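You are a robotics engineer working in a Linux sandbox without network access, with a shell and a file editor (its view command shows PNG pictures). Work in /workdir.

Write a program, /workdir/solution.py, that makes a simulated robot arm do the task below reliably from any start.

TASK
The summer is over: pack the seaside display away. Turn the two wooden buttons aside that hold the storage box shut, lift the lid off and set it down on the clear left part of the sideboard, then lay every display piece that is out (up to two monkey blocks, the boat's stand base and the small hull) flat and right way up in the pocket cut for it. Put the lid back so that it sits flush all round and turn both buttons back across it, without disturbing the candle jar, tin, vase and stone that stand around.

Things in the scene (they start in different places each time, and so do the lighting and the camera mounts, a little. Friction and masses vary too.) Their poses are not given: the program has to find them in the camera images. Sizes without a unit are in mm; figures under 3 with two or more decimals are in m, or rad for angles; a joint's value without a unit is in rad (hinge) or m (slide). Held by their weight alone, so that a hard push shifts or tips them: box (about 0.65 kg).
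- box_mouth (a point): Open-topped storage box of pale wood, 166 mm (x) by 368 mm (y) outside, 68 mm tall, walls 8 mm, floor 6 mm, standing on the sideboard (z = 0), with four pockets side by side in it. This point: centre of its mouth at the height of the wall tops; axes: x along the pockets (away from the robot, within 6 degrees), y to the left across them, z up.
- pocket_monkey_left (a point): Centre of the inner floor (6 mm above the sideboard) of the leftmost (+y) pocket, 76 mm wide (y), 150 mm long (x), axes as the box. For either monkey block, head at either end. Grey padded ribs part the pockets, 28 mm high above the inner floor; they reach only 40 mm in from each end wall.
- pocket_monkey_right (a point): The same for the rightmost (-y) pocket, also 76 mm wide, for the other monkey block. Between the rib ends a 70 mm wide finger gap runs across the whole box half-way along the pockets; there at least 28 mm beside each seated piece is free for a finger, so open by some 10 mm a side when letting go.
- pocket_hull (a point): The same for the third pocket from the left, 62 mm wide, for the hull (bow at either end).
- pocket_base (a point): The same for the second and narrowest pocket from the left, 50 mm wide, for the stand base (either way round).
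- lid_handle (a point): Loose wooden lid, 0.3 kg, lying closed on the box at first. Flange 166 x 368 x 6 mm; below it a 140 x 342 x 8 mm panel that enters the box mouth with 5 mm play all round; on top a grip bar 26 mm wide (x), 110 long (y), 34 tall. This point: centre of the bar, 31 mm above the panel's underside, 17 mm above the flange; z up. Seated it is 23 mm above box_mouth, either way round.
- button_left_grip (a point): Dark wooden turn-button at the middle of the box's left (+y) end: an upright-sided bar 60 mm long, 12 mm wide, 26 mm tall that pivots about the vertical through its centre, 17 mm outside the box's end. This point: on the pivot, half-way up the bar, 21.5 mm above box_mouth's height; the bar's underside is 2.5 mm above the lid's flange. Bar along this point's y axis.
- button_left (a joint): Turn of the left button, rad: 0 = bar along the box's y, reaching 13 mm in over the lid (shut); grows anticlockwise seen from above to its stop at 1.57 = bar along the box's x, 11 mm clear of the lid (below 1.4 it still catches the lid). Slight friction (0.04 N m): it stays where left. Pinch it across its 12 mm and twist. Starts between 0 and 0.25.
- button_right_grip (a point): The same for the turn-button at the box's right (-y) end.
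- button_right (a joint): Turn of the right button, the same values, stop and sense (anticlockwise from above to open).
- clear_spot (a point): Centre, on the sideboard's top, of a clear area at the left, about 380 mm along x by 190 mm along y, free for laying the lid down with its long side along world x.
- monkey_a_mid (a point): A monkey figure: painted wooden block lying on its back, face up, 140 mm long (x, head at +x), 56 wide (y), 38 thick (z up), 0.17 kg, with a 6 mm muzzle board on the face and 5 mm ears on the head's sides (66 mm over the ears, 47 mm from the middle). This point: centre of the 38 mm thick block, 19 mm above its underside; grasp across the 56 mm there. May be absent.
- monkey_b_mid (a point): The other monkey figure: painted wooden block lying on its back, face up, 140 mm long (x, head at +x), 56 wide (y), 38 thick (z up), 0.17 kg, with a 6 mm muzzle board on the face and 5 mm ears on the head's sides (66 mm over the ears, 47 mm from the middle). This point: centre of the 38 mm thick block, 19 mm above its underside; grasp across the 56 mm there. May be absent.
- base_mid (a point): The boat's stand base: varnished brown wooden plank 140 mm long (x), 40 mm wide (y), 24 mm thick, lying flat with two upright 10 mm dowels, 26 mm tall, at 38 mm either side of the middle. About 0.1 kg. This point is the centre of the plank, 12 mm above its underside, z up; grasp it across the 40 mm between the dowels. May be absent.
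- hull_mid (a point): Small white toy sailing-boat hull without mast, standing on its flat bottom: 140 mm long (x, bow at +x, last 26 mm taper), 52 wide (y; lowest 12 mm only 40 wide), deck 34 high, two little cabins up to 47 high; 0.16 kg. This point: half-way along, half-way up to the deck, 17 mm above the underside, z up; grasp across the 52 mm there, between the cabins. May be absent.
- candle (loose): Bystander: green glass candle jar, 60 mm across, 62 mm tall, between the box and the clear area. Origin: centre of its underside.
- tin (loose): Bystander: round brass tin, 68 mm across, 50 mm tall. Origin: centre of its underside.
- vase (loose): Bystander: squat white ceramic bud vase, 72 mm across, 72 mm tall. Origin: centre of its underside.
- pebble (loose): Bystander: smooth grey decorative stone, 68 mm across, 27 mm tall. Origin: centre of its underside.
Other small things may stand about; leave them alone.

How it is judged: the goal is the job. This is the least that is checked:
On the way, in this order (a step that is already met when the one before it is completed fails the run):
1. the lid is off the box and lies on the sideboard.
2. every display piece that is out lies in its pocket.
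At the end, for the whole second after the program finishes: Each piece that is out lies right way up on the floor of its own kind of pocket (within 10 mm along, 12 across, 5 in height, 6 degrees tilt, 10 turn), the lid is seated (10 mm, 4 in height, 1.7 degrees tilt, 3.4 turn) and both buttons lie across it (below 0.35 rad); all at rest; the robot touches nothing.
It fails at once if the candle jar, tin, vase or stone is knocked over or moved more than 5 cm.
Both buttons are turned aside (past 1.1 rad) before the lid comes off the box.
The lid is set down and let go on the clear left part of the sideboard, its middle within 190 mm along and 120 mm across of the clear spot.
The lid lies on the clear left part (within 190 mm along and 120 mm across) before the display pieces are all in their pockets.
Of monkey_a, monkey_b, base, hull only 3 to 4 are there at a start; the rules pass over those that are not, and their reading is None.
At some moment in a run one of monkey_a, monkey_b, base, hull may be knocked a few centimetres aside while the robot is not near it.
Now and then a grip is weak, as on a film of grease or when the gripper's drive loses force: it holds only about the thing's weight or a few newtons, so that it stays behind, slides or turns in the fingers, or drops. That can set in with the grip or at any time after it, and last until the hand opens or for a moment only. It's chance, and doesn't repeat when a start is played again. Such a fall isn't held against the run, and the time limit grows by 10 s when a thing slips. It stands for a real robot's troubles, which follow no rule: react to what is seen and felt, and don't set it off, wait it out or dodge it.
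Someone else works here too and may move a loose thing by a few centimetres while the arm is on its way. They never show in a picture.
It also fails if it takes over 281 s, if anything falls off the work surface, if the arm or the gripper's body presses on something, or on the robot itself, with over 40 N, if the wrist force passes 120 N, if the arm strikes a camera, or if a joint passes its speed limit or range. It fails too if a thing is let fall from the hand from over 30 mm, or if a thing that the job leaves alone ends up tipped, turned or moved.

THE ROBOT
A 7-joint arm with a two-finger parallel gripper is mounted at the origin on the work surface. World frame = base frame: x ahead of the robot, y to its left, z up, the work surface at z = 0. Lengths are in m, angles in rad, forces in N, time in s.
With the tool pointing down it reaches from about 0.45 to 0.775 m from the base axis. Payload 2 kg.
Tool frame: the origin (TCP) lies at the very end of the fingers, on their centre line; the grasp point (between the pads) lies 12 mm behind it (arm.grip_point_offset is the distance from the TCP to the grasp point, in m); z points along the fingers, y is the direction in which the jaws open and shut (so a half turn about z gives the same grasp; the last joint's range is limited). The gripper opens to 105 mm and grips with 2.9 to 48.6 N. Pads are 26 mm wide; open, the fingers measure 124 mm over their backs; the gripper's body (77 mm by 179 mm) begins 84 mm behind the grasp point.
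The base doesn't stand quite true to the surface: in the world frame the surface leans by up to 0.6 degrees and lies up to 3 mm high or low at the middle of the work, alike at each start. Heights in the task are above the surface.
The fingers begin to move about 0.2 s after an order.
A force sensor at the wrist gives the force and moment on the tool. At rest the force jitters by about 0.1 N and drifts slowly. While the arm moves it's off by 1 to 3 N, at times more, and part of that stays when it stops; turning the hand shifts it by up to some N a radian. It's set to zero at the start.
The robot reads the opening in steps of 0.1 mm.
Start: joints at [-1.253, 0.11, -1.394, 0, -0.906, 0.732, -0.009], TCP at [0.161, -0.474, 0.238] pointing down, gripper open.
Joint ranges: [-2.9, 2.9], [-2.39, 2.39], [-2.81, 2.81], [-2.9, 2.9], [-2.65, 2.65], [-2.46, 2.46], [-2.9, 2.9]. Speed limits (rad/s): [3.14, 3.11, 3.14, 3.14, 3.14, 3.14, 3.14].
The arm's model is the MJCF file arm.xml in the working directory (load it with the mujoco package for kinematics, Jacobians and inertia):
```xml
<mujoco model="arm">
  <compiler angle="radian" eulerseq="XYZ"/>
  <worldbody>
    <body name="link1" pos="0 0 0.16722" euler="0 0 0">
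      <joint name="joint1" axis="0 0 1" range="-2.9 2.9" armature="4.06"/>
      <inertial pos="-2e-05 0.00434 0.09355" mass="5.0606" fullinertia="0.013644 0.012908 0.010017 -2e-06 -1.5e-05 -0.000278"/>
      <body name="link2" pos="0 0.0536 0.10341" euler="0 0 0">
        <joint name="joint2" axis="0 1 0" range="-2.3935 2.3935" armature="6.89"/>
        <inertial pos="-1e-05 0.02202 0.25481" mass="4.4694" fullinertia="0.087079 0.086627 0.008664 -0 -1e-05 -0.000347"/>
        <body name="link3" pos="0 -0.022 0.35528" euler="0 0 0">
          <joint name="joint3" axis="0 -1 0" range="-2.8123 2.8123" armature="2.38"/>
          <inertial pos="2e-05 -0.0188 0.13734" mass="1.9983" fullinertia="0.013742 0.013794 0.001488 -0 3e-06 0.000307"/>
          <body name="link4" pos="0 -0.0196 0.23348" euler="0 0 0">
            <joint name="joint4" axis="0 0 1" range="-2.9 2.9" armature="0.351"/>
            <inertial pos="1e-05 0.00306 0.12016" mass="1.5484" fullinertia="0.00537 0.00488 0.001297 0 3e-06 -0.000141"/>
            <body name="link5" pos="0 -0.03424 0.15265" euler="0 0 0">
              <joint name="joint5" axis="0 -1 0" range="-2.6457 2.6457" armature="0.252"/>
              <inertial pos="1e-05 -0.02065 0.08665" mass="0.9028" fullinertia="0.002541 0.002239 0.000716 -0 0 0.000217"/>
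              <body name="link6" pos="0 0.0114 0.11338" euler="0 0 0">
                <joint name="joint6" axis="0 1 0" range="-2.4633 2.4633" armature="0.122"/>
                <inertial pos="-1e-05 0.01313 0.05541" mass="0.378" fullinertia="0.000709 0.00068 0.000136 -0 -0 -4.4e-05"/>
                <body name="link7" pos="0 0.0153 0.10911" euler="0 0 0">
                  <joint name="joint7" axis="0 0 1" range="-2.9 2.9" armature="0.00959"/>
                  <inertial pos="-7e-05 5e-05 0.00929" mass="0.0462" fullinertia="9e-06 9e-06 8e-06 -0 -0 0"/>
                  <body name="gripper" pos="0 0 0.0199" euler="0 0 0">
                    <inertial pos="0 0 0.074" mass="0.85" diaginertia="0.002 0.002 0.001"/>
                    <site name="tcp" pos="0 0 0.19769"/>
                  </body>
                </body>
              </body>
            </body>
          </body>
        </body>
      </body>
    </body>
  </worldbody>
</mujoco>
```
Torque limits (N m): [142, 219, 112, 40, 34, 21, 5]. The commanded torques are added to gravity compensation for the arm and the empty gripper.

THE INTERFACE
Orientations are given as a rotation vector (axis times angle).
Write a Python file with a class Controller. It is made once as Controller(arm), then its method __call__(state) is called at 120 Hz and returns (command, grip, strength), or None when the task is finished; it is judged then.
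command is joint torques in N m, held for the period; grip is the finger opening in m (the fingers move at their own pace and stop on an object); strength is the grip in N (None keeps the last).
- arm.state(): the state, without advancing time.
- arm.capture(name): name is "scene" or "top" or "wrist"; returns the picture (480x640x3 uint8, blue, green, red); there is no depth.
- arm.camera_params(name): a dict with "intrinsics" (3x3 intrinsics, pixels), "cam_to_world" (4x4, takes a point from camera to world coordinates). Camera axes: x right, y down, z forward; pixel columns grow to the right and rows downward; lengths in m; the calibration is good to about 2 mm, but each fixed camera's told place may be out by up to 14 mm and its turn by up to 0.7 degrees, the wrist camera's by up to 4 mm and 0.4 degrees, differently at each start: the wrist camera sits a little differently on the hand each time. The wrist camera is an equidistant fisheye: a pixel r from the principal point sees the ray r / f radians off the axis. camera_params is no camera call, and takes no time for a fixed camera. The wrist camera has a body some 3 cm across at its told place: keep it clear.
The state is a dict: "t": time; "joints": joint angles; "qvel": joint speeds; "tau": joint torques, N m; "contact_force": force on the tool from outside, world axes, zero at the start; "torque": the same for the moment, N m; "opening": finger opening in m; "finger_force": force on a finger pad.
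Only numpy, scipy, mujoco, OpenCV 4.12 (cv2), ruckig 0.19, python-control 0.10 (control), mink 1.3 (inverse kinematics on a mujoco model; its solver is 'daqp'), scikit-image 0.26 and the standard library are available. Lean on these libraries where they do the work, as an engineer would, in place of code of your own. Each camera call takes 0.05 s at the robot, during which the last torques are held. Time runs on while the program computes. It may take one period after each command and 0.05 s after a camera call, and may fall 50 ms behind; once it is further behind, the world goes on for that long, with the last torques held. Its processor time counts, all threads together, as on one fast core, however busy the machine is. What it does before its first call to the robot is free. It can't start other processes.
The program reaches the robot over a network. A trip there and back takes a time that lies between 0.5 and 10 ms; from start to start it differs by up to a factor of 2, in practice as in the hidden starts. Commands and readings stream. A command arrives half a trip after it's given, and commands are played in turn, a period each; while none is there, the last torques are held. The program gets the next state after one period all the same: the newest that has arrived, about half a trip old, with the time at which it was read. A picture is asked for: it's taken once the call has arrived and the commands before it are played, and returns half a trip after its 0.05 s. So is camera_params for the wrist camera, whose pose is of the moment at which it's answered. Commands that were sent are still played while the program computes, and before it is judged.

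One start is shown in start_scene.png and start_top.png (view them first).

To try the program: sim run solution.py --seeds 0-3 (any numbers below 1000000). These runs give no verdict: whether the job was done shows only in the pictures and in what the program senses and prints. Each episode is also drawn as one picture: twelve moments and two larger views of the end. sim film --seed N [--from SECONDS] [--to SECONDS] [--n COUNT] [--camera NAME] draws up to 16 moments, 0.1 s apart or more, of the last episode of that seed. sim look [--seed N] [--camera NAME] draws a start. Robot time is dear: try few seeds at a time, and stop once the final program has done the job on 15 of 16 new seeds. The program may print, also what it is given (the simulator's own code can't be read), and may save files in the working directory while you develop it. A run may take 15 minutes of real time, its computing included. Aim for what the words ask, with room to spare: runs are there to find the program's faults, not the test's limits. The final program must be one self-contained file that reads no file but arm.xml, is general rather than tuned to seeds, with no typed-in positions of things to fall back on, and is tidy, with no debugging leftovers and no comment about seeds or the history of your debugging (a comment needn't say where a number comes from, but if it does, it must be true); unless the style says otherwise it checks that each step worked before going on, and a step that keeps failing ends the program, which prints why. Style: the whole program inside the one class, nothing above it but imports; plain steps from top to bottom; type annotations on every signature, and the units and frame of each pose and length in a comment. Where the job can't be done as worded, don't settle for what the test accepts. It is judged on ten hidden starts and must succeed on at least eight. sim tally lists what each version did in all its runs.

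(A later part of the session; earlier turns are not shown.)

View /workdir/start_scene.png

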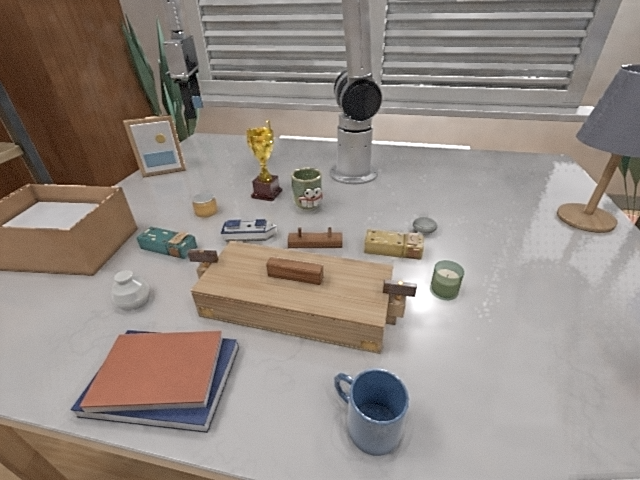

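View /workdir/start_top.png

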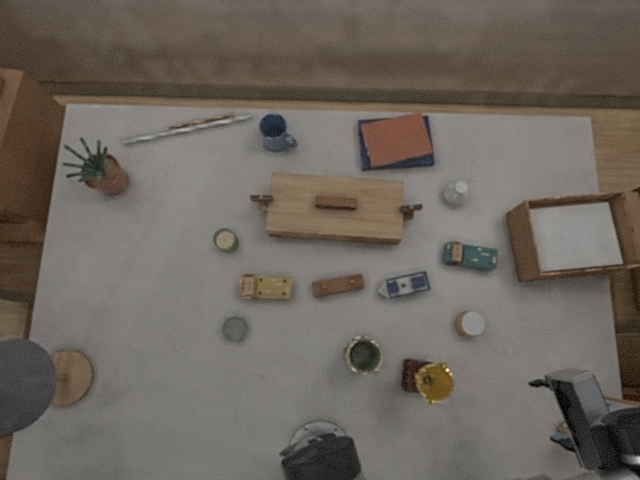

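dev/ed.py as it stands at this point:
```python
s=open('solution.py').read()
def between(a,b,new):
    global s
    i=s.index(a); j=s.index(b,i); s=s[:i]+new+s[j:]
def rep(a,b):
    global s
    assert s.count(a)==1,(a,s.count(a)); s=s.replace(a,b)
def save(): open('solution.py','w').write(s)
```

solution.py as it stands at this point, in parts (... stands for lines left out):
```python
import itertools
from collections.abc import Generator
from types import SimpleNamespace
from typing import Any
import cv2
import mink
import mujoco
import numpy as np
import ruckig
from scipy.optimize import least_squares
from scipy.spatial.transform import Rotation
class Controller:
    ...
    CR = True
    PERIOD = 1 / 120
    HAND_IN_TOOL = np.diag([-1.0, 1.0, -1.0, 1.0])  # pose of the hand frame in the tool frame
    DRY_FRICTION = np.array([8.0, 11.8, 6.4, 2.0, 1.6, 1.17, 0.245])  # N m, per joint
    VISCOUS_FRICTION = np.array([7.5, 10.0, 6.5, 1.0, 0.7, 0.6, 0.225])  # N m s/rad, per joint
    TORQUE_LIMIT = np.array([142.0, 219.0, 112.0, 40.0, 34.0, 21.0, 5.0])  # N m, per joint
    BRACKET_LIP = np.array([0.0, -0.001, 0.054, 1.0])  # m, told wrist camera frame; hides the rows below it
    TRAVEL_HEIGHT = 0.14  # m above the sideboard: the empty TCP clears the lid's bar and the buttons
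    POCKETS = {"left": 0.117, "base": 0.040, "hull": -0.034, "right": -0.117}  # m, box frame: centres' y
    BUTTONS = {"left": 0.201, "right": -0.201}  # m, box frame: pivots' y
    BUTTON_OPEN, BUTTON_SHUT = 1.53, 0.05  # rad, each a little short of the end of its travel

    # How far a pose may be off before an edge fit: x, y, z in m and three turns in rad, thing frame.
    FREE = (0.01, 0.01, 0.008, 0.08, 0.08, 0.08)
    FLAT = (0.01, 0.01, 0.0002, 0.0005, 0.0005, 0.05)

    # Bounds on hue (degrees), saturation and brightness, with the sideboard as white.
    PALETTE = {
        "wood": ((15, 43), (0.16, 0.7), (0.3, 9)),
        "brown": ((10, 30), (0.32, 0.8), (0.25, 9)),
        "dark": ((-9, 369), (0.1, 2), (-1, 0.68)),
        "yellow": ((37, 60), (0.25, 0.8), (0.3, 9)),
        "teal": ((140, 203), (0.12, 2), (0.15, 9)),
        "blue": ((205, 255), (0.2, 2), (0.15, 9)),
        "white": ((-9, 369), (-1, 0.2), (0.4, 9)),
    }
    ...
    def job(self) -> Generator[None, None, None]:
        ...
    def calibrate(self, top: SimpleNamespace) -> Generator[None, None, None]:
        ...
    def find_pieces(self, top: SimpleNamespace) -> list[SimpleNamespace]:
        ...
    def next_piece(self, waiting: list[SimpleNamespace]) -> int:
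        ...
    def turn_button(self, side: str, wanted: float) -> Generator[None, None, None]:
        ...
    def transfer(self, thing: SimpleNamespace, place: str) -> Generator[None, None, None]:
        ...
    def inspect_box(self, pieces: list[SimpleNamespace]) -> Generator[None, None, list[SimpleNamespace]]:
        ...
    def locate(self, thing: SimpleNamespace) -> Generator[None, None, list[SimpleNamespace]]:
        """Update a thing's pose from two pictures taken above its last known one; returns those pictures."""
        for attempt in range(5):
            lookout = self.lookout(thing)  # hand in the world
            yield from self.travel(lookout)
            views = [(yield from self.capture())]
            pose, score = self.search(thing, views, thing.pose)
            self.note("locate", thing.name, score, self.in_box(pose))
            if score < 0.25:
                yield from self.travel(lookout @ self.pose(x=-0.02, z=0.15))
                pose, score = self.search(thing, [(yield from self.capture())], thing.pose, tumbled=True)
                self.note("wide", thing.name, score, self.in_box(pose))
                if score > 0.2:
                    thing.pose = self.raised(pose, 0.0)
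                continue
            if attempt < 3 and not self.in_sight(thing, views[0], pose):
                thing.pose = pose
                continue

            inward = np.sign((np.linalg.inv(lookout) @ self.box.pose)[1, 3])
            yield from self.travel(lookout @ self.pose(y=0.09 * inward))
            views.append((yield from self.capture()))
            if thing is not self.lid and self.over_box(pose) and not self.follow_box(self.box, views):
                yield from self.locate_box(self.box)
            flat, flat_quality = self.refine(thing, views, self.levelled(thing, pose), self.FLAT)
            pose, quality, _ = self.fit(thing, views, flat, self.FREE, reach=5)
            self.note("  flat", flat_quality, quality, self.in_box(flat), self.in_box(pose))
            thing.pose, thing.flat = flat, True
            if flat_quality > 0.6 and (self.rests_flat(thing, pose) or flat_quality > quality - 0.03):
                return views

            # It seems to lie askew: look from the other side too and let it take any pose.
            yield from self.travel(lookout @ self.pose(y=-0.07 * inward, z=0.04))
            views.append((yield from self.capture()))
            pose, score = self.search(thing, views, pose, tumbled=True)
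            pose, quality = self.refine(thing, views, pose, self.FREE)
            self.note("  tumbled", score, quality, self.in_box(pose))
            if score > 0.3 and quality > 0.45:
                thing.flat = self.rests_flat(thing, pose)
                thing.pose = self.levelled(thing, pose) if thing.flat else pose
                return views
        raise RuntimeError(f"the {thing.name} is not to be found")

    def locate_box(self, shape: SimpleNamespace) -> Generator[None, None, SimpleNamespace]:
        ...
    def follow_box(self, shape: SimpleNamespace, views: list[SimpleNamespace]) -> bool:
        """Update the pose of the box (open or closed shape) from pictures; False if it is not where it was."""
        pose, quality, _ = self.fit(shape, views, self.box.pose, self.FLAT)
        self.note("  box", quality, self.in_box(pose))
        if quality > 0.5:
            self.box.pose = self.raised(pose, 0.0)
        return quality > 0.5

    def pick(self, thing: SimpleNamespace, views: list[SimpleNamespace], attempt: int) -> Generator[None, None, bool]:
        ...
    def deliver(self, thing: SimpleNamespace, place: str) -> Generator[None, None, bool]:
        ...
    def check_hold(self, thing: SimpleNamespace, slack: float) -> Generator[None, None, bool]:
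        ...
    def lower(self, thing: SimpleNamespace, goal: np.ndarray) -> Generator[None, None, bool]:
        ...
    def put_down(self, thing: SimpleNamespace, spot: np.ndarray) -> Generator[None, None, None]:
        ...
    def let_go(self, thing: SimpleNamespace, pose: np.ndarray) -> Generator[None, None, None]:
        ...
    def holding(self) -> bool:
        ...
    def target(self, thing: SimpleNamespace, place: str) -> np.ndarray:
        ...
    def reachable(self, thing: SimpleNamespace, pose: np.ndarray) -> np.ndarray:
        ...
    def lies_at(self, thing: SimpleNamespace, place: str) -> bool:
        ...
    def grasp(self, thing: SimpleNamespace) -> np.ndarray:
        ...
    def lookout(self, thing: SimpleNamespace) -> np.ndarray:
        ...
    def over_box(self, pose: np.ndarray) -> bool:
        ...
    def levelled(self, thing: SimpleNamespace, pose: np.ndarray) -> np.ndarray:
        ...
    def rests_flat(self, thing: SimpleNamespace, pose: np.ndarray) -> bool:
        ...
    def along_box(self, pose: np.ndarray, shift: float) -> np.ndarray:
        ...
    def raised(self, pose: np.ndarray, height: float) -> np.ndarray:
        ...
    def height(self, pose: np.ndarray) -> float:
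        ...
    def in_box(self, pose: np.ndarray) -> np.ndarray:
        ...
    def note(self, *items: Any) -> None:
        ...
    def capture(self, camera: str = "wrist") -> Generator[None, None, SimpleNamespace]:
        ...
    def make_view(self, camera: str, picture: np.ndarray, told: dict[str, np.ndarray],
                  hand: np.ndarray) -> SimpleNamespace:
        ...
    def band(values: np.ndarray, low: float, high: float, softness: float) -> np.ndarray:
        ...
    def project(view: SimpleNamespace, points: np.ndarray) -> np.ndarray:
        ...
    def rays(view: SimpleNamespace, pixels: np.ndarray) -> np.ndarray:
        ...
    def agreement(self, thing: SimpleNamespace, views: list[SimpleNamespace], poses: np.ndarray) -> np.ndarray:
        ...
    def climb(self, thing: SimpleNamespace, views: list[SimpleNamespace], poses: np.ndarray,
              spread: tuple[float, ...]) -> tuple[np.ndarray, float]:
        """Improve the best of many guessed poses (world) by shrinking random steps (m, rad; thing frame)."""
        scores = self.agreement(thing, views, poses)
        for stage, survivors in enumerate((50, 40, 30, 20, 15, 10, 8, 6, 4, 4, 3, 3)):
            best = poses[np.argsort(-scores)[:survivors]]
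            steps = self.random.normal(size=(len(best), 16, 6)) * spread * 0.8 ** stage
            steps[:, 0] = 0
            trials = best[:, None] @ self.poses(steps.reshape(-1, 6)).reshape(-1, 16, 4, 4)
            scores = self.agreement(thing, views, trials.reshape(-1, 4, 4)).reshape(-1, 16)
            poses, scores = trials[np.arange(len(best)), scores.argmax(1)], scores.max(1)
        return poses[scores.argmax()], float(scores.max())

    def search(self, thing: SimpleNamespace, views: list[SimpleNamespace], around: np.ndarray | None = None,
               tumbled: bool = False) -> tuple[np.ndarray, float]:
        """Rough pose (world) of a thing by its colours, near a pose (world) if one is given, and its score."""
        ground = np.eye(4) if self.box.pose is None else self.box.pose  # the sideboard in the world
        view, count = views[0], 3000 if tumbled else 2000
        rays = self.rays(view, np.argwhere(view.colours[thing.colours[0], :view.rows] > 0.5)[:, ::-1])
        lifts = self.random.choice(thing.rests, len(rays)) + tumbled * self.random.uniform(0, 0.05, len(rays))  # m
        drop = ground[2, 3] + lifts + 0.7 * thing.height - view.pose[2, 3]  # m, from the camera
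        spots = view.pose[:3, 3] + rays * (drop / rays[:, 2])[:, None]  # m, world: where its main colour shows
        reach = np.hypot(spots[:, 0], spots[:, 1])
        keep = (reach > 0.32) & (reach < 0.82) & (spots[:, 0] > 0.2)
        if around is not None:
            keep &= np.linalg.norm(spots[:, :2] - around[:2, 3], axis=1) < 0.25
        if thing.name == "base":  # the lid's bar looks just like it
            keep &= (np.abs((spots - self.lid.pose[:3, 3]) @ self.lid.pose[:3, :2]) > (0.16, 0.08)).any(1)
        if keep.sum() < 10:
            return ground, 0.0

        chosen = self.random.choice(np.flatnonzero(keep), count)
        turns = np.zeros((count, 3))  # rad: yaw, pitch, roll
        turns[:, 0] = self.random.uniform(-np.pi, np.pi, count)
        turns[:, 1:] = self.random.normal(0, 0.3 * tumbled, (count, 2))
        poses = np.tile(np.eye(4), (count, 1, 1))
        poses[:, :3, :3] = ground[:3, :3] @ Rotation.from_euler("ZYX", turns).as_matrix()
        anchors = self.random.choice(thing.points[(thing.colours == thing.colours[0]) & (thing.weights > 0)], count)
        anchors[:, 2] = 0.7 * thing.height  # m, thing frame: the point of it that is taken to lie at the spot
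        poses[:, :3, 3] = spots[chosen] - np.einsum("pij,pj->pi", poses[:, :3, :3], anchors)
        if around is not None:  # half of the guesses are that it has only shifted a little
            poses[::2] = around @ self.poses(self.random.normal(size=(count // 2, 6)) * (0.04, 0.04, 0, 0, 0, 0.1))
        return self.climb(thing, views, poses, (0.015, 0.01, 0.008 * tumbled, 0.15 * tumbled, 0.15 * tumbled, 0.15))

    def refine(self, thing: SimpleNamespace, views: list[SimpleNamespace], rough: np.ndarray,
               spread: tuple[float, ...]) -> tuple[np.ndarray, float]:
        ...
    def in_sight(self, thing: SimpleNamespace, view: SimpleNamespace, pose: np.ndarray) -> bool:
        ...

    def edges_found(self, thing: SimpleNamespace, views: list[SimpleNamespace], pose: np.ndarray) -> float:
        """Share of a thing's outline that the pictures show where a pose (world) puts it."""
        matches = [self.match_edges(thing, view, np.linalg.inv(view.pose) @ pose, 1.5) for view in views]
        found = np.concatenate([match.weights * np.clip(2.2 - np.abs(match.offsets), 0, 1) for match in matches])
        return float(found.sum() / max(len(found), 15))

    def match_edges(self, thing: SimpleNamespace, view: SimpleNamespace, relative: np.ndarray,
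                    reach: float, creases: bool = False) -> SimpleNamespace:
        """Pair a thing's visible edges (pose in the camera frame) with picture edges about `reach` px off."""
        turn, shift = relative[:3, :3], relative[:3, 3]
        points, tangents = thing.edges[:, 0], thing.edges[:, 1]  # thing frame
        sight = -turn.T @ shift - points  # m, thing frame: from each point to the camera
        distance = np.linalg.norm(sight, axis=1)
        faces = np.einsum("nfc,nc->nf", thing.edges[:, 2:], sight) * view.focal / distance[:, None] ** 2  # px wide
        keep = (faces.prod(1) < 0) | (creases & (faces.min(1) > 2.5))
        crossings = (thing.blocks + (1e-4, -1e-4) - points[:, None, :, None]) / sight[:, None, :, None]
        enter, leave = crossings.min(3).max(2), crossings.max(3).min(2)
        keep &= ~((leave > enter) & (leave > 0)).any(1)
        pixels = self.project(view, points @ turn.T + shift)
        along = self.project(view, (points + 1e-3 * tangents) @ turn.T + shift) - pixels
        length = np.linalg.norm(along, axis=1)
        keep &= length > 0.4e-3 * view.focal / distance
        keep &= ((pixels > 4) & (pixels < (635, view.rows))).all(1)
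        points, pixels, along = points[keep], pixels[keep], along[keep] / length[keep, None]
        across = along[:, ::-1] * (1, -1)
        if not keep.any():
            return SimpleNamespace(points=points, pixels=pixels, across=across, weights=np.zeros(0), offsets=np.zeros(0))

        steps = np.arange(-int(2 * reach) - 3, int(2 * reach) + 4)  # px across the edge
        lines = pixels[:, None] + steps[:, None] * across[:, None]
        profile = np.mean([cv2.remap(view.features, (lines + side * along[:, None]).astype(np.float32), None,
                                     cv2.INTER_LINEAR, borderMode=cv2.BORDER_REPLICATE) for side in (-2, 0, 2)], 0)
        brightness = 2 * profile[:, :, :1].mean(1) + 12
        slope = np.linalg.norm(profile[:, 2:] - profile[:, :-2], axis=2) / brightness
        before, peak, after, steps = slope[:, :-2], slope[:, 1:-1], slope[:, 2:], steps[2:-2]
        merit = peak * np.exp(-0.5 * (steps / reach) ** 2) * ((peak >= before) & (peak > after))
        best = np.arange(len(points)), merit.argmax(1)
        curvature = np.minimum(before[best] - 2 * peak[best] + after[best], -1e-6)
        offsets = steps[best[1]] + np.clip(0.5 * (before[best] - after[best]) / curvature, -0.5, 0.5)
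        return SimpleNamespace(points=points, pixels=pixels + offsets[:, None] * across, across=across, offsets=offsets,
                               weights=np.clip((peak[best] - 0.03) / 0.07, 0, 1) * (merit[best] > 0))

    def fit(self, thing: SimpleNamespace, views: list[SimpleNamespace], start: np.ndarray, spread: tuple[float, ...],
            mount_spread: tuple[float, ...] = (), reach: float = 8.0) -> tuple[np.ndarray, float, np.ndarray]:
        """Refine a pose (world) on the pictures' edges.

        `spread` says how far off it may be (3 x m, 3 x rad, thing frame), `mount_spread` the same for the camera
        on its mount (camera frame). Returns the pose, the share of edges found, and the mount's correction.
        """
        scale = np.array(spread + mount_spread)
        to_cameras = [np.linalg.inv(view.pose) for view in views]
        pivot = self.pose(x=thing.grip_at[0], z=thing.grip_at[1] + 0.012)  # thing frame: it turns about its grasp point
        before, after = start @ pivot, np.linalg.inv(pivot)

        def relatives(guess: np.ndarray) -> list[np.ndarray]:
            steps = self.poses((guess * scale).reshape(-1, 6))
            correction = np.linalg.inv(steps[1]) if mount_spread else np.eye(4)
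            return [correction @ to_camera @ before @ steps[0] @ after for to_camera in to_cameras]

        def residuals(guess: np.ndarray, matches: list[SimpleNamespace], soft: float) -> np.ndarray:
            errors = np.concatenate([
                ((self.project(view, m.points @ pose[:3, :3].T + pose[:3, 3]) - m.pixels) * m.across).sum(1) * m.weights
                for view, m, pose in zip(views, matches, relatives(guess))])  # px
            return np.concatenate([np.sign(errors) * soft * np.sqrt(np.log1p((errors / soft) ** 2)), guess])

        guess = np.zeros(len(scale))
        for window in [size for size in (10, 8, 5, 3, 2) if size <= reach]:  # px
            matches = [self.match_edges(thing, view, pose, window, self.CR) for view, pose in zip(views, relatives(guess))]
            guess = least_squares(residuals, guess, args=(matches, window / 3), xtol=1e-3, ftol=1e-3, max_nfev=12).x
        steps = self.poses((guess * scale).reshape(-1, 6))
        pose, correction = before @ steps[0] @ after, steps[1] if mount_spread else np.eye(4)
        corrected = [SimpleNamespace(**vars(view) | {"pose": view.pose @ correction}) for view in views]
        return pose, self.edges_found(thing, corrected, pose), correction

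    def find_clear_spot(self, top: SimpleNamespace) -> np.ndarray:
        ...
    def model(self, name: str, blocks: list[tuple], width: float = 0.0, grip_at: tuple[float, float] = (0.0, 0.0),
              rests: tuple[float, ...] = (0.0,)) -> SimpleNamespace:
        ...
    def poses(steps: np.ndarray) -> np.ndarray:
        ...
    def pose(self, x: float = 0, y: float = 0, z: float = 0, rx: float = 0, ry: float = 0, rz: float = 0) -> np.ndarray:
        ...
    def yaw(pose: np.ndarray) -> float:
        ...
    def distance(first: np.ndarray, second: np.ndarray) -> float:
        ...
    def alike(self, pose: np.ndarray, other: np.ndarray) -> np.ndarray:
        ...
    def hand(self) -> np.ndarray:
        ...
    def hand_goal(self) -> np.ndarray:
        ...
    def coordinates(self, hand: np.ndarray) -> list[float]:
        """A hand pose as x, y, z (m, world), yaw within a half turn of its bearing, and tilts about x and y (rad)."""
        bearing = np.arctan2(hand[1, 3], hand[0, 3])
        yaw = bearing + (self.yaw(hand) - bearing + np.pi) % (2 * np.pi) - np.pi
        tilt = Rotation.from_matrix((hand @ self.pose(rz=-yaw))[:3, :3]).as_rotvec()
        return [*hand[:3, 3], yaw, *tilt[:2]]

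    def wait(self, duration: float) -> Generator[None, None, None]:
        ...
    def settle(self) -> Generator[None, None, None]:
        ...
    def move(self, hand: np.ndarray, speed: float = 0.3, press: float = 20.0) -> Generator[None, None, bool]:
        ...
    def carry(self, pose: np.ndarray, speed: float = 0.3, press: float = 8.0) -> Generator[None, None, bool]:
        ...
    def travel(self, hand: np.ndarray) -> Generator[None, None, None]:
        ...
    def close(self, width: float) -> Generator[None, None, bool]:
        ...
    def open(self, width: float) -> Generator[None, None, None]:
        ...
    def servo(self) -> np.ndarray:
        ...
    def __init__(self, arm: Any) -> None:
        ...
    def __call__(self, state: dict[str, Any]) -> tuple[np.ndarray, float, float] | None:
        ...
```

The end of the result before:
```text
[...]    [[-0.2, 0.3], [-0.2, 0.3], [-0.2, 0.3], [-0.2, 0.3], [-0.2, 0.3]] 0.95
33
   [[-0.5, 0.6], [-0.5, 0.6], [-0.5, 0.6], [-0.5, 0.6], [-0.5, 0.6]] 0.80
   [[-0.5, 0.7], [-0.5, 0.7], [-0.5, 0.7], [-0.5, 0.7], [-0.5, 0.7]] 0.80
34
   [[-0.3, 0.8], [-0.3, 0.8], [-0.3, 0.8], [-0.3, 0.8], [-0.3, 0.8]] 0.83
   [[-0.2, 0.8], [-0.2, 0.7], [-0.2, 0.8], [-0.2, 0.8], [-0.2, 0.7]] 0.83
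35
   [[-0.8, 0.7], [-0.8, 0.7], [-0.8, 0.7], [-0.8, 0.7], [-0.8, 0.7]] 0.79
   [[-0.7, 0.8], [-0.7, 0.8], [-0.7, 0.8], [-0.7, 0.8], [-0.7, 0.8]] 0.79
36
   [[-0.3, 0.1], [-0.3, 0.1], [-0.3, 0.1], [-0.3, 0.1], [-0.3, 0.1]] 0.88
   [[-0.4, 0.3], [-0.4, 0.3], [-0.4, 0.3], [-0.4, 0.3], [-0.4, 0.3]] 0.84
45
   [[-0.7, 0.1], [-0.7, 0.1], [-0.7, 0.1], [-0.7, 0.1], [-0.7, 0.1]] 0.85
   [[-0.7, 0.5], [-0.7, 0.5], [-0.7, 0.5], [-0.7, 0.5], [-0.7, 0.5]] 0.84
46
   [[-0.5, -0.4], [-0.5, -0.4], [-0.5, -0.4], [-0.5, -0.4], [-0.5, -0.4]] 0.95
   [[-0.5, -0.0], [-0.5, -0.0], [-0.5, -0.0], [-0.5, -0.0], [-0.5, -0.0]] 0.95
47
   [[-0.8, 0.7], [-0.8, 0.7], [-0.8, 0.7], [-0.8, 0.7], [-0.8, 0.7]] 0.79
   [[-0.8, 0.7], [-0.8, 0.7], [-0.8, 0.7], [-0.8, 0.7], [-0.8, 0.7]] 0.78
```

```bash
cd /workdir; cat > dev/edit6.py <<'E'
from ed import *
rep("window, self.CR) for","window, creases=True) for")
rep("    CR = True\n","")
rep("FLAT = (0.01, 0.01, 0.0002, 0.0005, 0.0005, 0.05)","FLAT = (0.01, 0.01, 0.0, 0.0, 0.0, 0.05)")
between('''        """Share of a thing's outline''','    def match_edges','''        """Share of a thing's outline that the pictures show where a pose (world) puts it; ends count like sides."""
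        matches = [self.match_edges(thing, view, np.linalg.inv(view.pose) @ pose, 1.5) for view in views]
        found = np.concatenate([match.weights * np.clip(2.2 - np.abs(match.offsets), 0, 1) for match in matches])
        axes = np.concatenate([match.axes for match in matches])
        shares = [found[axes == axis].mean() for axis in (0, 1) if (axes == axis).sum() >= 8]
        return float(np.mean(shares)) if shares else 0.0

''')
rep('''        if not keep.any():
            return SimpleNamespace(points=points, pixels=pixels, across=across, weights=np.zeros(0), offsets=np.zeros(0))
''','''        match = SimpleNamespace(points=points, pixels=pixels, across=across, axes=tangents[keep].argmax(1),
                                weights=np.zeros(0), offsets=np.zeros(0))
        if not keep.any():
            return match
''')
between("        offsets = steps[best[1]]","    def fit(",'''        match.offsets = steps[best[1]] + np.clip(0.5 * (before[best] - after[best]) / curvature, -0.5, 0.5)  # px
        match.pixels = pixels + match.offsets[:, None] * across
        match.weights = np.clip((peak[best] - 0.025) / 0.055, 0, 1) * (merit[best] > 0)
        return match

''')
between("            pose, score = self.search(thing, views, thing.pose)\n","            inward =",'''            pose, quality, _ = self.fit(thing, views, self.levelled(thing, thing.pose), self.FLAT)
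            score = self.agreement(thing, views, pose[None])[0]
            self.note("track", thing.name, score, quality, self.in_box(pose))
            if quality < 0.75 or score < 0.4:
                pose, score = self.search(thing, views, thing.pose)
                self.note("search", thing.name, score, self.in_box(pose))
            if score < 0.25:
                yield from self.travel(lookout @ self.pose(x=-0.02, z=0.13))
                pose, score = self.search(thing, [(yield from self.capture())], thing.pose, tumbled=True)
                self.note("wide", thing.name, score, self.in_box(pose))
                if score > 0.2:
                    thing.pose = self.levelled(thing, pose)
                continue
            if attempt < 3 and not self.in_sight(thing, views[0], pose):
                thing.pose = pose
                continue

''')
rep('''        return [*hand[:3, 3], yaw, *tilt[:2]]''','''        z = hand[2, 3]
        radius = np.clip(np.hypot(*hand[:2, 3]), 0.33, np.sqrt(0.79 ** 2 - (z + 0.06) ** 2))  # m: within reach
        return [radius * np.cos(bearing), radius * np.sin(bearing), z, yaw, *tilt[:2]]''')
rep('''        if quality > 0.5:
            self.box.pose = self.raised(pose, 0.0)
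        return quality > 0.5''','''        if quality > 0.55:
            self.box.pose = pose
        return quality > 0.55''')
rep('''        return poses[scores.argmax()], float(scores.max())

    def search''','''        return poses[scores.argmax()], float(scores.max())

    def search''')
rep('''        return self.climb(thing, views, poses, (0.015, 0.01, 0.008 * tumbled, 0.15 * tumbled, 0.15 * tumbled, 0.15))''','''        return self.climb(thing, views, poses, (0.015, 0.015, 0.008 * tumbled, 0.15 * tumbled, 0.15 * tumbled, 0.15))''')
rep("            poses[::2] = around @ self.poses(","            last = around if tumbled else self.levelled(thing, around) if thing.width else around\n            poses[::2] = last @ self.poses(")
rep("last = around if tumbled else self.levelled(thing, around) if thing.width else around","last = around if tumbled else self.levelled(thing, around)")
save()
E
python dev/edit6.py; cat solution.py dev/wrap.py > dev/run.py; rm data/r_*; sim run dev/run.py --seeds 1-2; tail -n 200 data/r_*.txt
```

```text
seed 1: stopped at 65.44 s: joint 5 passed its speed limit (65.44 s, 3.04 s of it while the program computed)
  peaks (forces smoothed over 0.04 s; joint_speed as a share of its limit): {'wrist_N': 10.91, 'joint_speed': 1.25}; upsets: ['base knocked at 41.4 s']
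  printed:
    675_116
seed 2: stopped at 72.93 s: joint 5 passed its speed limit (72.93 s, 3.92 s of it while the program computed)
  peaks (forces smoothed over 0.04 s; joint_speed as a share of its limit): {'wrist_N': 8.14, 'joint_speed': 1.25}; upsets: ['monkey_a was moved 19 mm at 15.4 s', 'hull knocked at 55.0 s']
  printed:
    860_247
seed 1 drawn, picture: /workdir/pics/film_13_1.png
seed 2 drawn, picture: /workdir/pics/film_13_2.png
2 run
==> data/r_675_116.txt <==
8.9 #4 calibration 0.78 0.88 [2.5 -1.0 0.1|0.2 0.1 0.1] [650.1 1.9 -2.1|5.2 0.2 -0.2] [638.1 20.4 0.0|5.2 0.0 0.0]
8.9 #4 clear 0.43 0.46 0.0550
8.9 #4 teal monkey 0.81 [542.5 -377.8 -2.1|99.9 0.2 0.2]
8.9 #4 yellow monkey 0.54 [202.6 -270.5 -2.1|106.5 0.1 0.2]
8.9 #4 base 0.77 [441.7 162.6 -2.1|82.2 0.2 0.2]
8.9 #4 hull 0.55 [430.8 -223.1 3.7|97.1 0.2 0.2]
10.6 #5   box 0.94 [-0.1 0.9 0.0|0.0 0.0 0.0]
10.6 #5 button right 0.96 [0.8 0.1 0.0|0.3 0.0 0.0]
12.7 #5 closed 0.0119 25.00
16.3 #6   box 0.67 [0.1 -0.8 -0.0|-0.1 0.0 0.0]
16.3 #6 button right 0.89 [-0.2 0.0 0.0|87.7 0.0 0.0]
18.5 #7   box 0.84 [-0.1 -0.2 -0.0|-0.0 0.0 -0.0]
18.5 #7 button left 0.98 [-0.3 -0.0 -0.0|7.8 0.0 0.0]
20.6 #7 closed 0.0119 25.00
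24.1 #8   box 0.86 [0.1 0.3 0.0|0.1 0.0 -0.0]
24.1 #8 button left 0.99 [-0.1 0.1 0.0|86.8 0.0 0.0]
25.4 #9 track lid 0.95 0.94 [-0.0 0.0 60.0|90.0 0.0 0.0]
26.3 #10   flat 0.93 0.93 [-0.0 -0.0 60.0|-90.0 0.0 0.0] [-0.0 -0.0 60.0|-90.0 -0.0 0.0]
28.1 #11 pick lid 0.96 [-0.0 -0.0 0.0|0.0 0.0 0.0]
30.4 #11 closed 0.0259 35.00
31.2 #12 hold lid 0.97 [0.2 -0.0 0.0|0.0 -0.0 0.0] 0.0259 35.00
33.3 #13 hold lid 0.98 [0.1 -0.1 0.2|0.0 -0.1 0.2] 0.0259 35.00
36.4 #13 STOP [-0.203 -0.777  4.229] False
36.4 #13 down -0.0004
39.4 #14 track lid 1.00 0.91 [-172.9 470.5 -0.0|174.9 0.0 0.0]
40.3 #15   flat 0.91 0.91 [-173.0 470.5 -0.0|-5.1 0.0 0.0] [-173.0 470.5 -0.8|-5.1 0.0 -0.1]
43.4 #16 track base -0.09 0.17 [-203.9 181.4 -0.0|76.8 0.0 0.0]
43.4 #16 search base 0.35 [-224.9 263.5 0.0|77.5 0.0 0.0]
44.5 #17 track base 0.35 0.47 [-226.7 261.2 -0.0|76.7 0.0 0.0]
44.5 #17 search base 0.43 [-233.3 240.0 0.0|77.3 0.0 0.0]
45.5 #18   flat 0.98 0.99 [-233.0 233.8 0.0|-103.3 0.0 0.0] [-234.2 233.7 -1.8|-103.2 -0.2 -3.0]
49.1 #19 pick base 1.00 [0.1 -0.0 0.0|0.1 0.0 0.0]
51.3 #19 closed 0.0398 35.00
52.3 #20 hold base 1.00 [0.3 0.0 -1.7|0.0 -0.2 0.0] 0.0398 35.00
53.9 #21 hold base 0.99 [0.2 -0.0 -1.6|0.1 -0.2 0.0] 0.0398 35.00
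55.0 #22 hold base 1.00 [-0.3 -0.2 -0.5|-0.1 0.2 0.0] 0.0398 35.00
55.0 #22   box 0.75 [-0.1 -0.1 0.0|-0.0 0.0 0.0]
57.4 #22 STOP [-0.743 -0.162  3.97 ] False
57.4 #22 down 0.0004
59.6 #23 track base 0.39 0.92 [-2.6 40.4 6.0|-179.9 0.0 0.0]
59.6 #23 search base 0.52 [167.5 -267.2 -0.1|99.3 0.0 0.0]
61.4 #24 track base 0.41 0.25 [162.3 -255.9 -0.0|99.6 0.0 0.0]
61.4 #24 search base 0.61 [194.1 -150.6 6.0|-167.0 0.0 0.0]
62.5 #25   flat 0.60 0.63 [195.9 -145.7 -0.0|-170.9 0.0 0.0] [200.6 -143.9 -9.2|-171.8 4.6 2.0]
63.4 #26   tumbled 0.98 0.46 [195.3 -179.2 19.4|167.6 -4.1 37.8]

==> data/r_860_247.txt <==
8.7 #4 calibration 0.64 0.93 [-0.6 -2.4 -1.2|-0.2 -0.1 -0.0] [645.1 -37.1 -1.9|-4.6 0.2 -0.2] [659.9 -35.1 0.0|-4.8 0.0 0.0]
8.7 #4 clear 0.45 0.45 0.0550
8.7 #4 teal monkey 0.90 [433.6 -228.6 4.0|97.3 0.2 0.2]
8.7 #4 yellow monkey 0.97 [434.8 152.3 -2.0|94.5 0.2 0.2]
8.7 #4 base 0.53 [875.1 -138.4 3.8|13.9 0.2 -0.1]
8.7 #4 hull 0.52 [518.8 -376.9 4.3|-125.9 -0.3 -0.1]
10.3 #5   box 0.92 [0.3 0.3 0.0|-0.1 0.0 0.0]
10.3 #5 button right 0.93 [0.3 0.0 0.0|10.0 0.0 0.0]
12.4 #5 closed 0.0119 24.97
15.8 #6   box 0.89 [-0.5 0.3 0.0|0.1 0.0 0.0]
15.8 #6 button right 0.92 [0.2 0.1 0.0|86.6 0.0 0.0]
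18.1 #7   box 0.89 [0.5 -0.9 0.0|-0.1 0.0 0.0]
18.1 #7 button left 0.98 [-0.3 -0.2 0.0|3.7 0.0 0.0]
20.3 #7 closed 0.0119 24.99
23.8 #8   box 0.94 [-0.2 0.2 -0.0|0.1 0.0 0.0]
23.8 #8 button left 1.00 [-0.4 0.2 0.0|87.5 0.0 0.0]
25.0 #9 track lid 0.95 0.96 [-0.2 0.3 60.0|90.0 0.0 0.0]
26.0 #10   flat 0.98 0.98 [-0.3 0.4 60.0|-90.0 0.0 0.0] [-0.3 0.5 59.8|-90.0 -0.1 0.1]
27.8 #11 pick lid 0.99 [0.0 0.0 0.0|-0.0 0.0 0.0]
30.1 #11 closed 0.0259 35.00
30.9 #12 hold lid 0.97 [0.3 -0.1 0.0|0.1 -0.1 0.2] 0.0259 35.00
33.1 #13 hold lid 0.95 [0.5 -0.1 -0.0|0.0 -0.2 0.2] 0.0259 35.00
36.2 #13 STOP [-1.079 -0.737  3.778] False
36.2 #13 down -0.0006
39.2 #14 track lid 1.00 0.95 [-237.8 464.7 -0.0|-175.3 0.0 0.0]
40.2 #15   flat 0.97 0.97 [-237.9 464.6 0.0|-175.3 0.0 0.0] [-238.0 464.7 -1.2|-175.3 0.1 0.2]
43.1 #16 track yellow monkey 0.91 0.85 [-223.3 172.8 -0.0|101.3 0.0 0.0]
44.0 #17   flat 0.76 0.75 [-223.3 172.8 -0.0|101.3 0.0 0.0] [-225.8 171.9 0.3|101.1 0.9 5.3]
45.7 #18 pick yellow monkey 1.00 [0.1 0.0 -0.0|-0.0 0.0 -0.0]
48.0 #18 closed 0.0558 35.00
49.0 #19 hold yellow monkey 1.00 [0.1 -0.2 0.7|-0.1 0.2 0.0] 0.0558 35.00
50.6 #20 hold yellow monkey 0.99 [0.6 -0.3 -2.8|-0.1 0.3 0.0] 0.0558 35.00
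51.7 #21 hold yellow monkey 0.99 [-0.7 -0.2 -0.6|0.1 -0.7 0.0] 0.0558 35.00
51.7 #21   box 0.79 [0.4 0.3 0.0|0.1 0.0 0.0]
53.9 #21 STOP [ 0.619 -0.1    4.006] False
53.9 #21 down 0.0047
56.0 #22 track yellow monkey 0.92 0.89 [-0.3 117.5 6.0|-179.9 0.0 0.0]
56.9 #23   box 0.84 [-0.6 -0.0 -0.0|-0.1 0.0 0.0]
56.9 #23   flat 0.88 0.88 [0.0 117.7 6.0|-179.7 0.0 0.0] [-0.1 118.1 6.3|-179.6 -0.3 -0.7]
58.3 #24 track base 0.45 0.41 [231.0 -70.1 0.0|18.9 0.0 0.0]
58.3 #24 search base 0.64 [263.7 -215.5 0.0|22.4 0.0 0.0]
59.4 #25   flat 0.62 0.48 [265.7 -220.5 0.0|-161.1 0.0 0.0] [260.9 -217.2 13.9|-159.0 3.3 6.7]
61.2 #26 pick base 0.74 [-0.4 -0.8 -0.0|-0.4 0.0 0.0]
64.6 #27 track base 0.54 0.24 [267.0 -213.4 0.0|-161.2 0.0 0.0]
64.6 #27 search base 0.58 [218.1 -72.4 6.2|-162.6 0.0 0.0]
65.7 #28 track base 0.63 0.75 [216.6 -75.5 -0.0|-161.1 0.0 0.0]
66.6 #29   flat 0.56 0.41 [217.0 -78.5 0.0|19.6 0.0 0.0] [214.5 -73.2 7.4|18.8 2.6 7.5]
67.7 #30   tumbled 0.99 0.39 [211.0 -90.3 35.0|37.9 5.6 41.2]
69.3 #31 track base 0.63 0.75 [216.7 -75.1 -0.0|18.9 0.0 0.0]
70.2 #32   flat 0.50 0.44 [217.4 -78.8 -0.0|19.2 0.0 0.0] [214.0 -73.4 10.3|18.8 5.1 7.6]
71.3 #33   tumbled 0.99 0.51 [214.4 -67.9 24.1|-161.0 -2.4 -53.7]
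```

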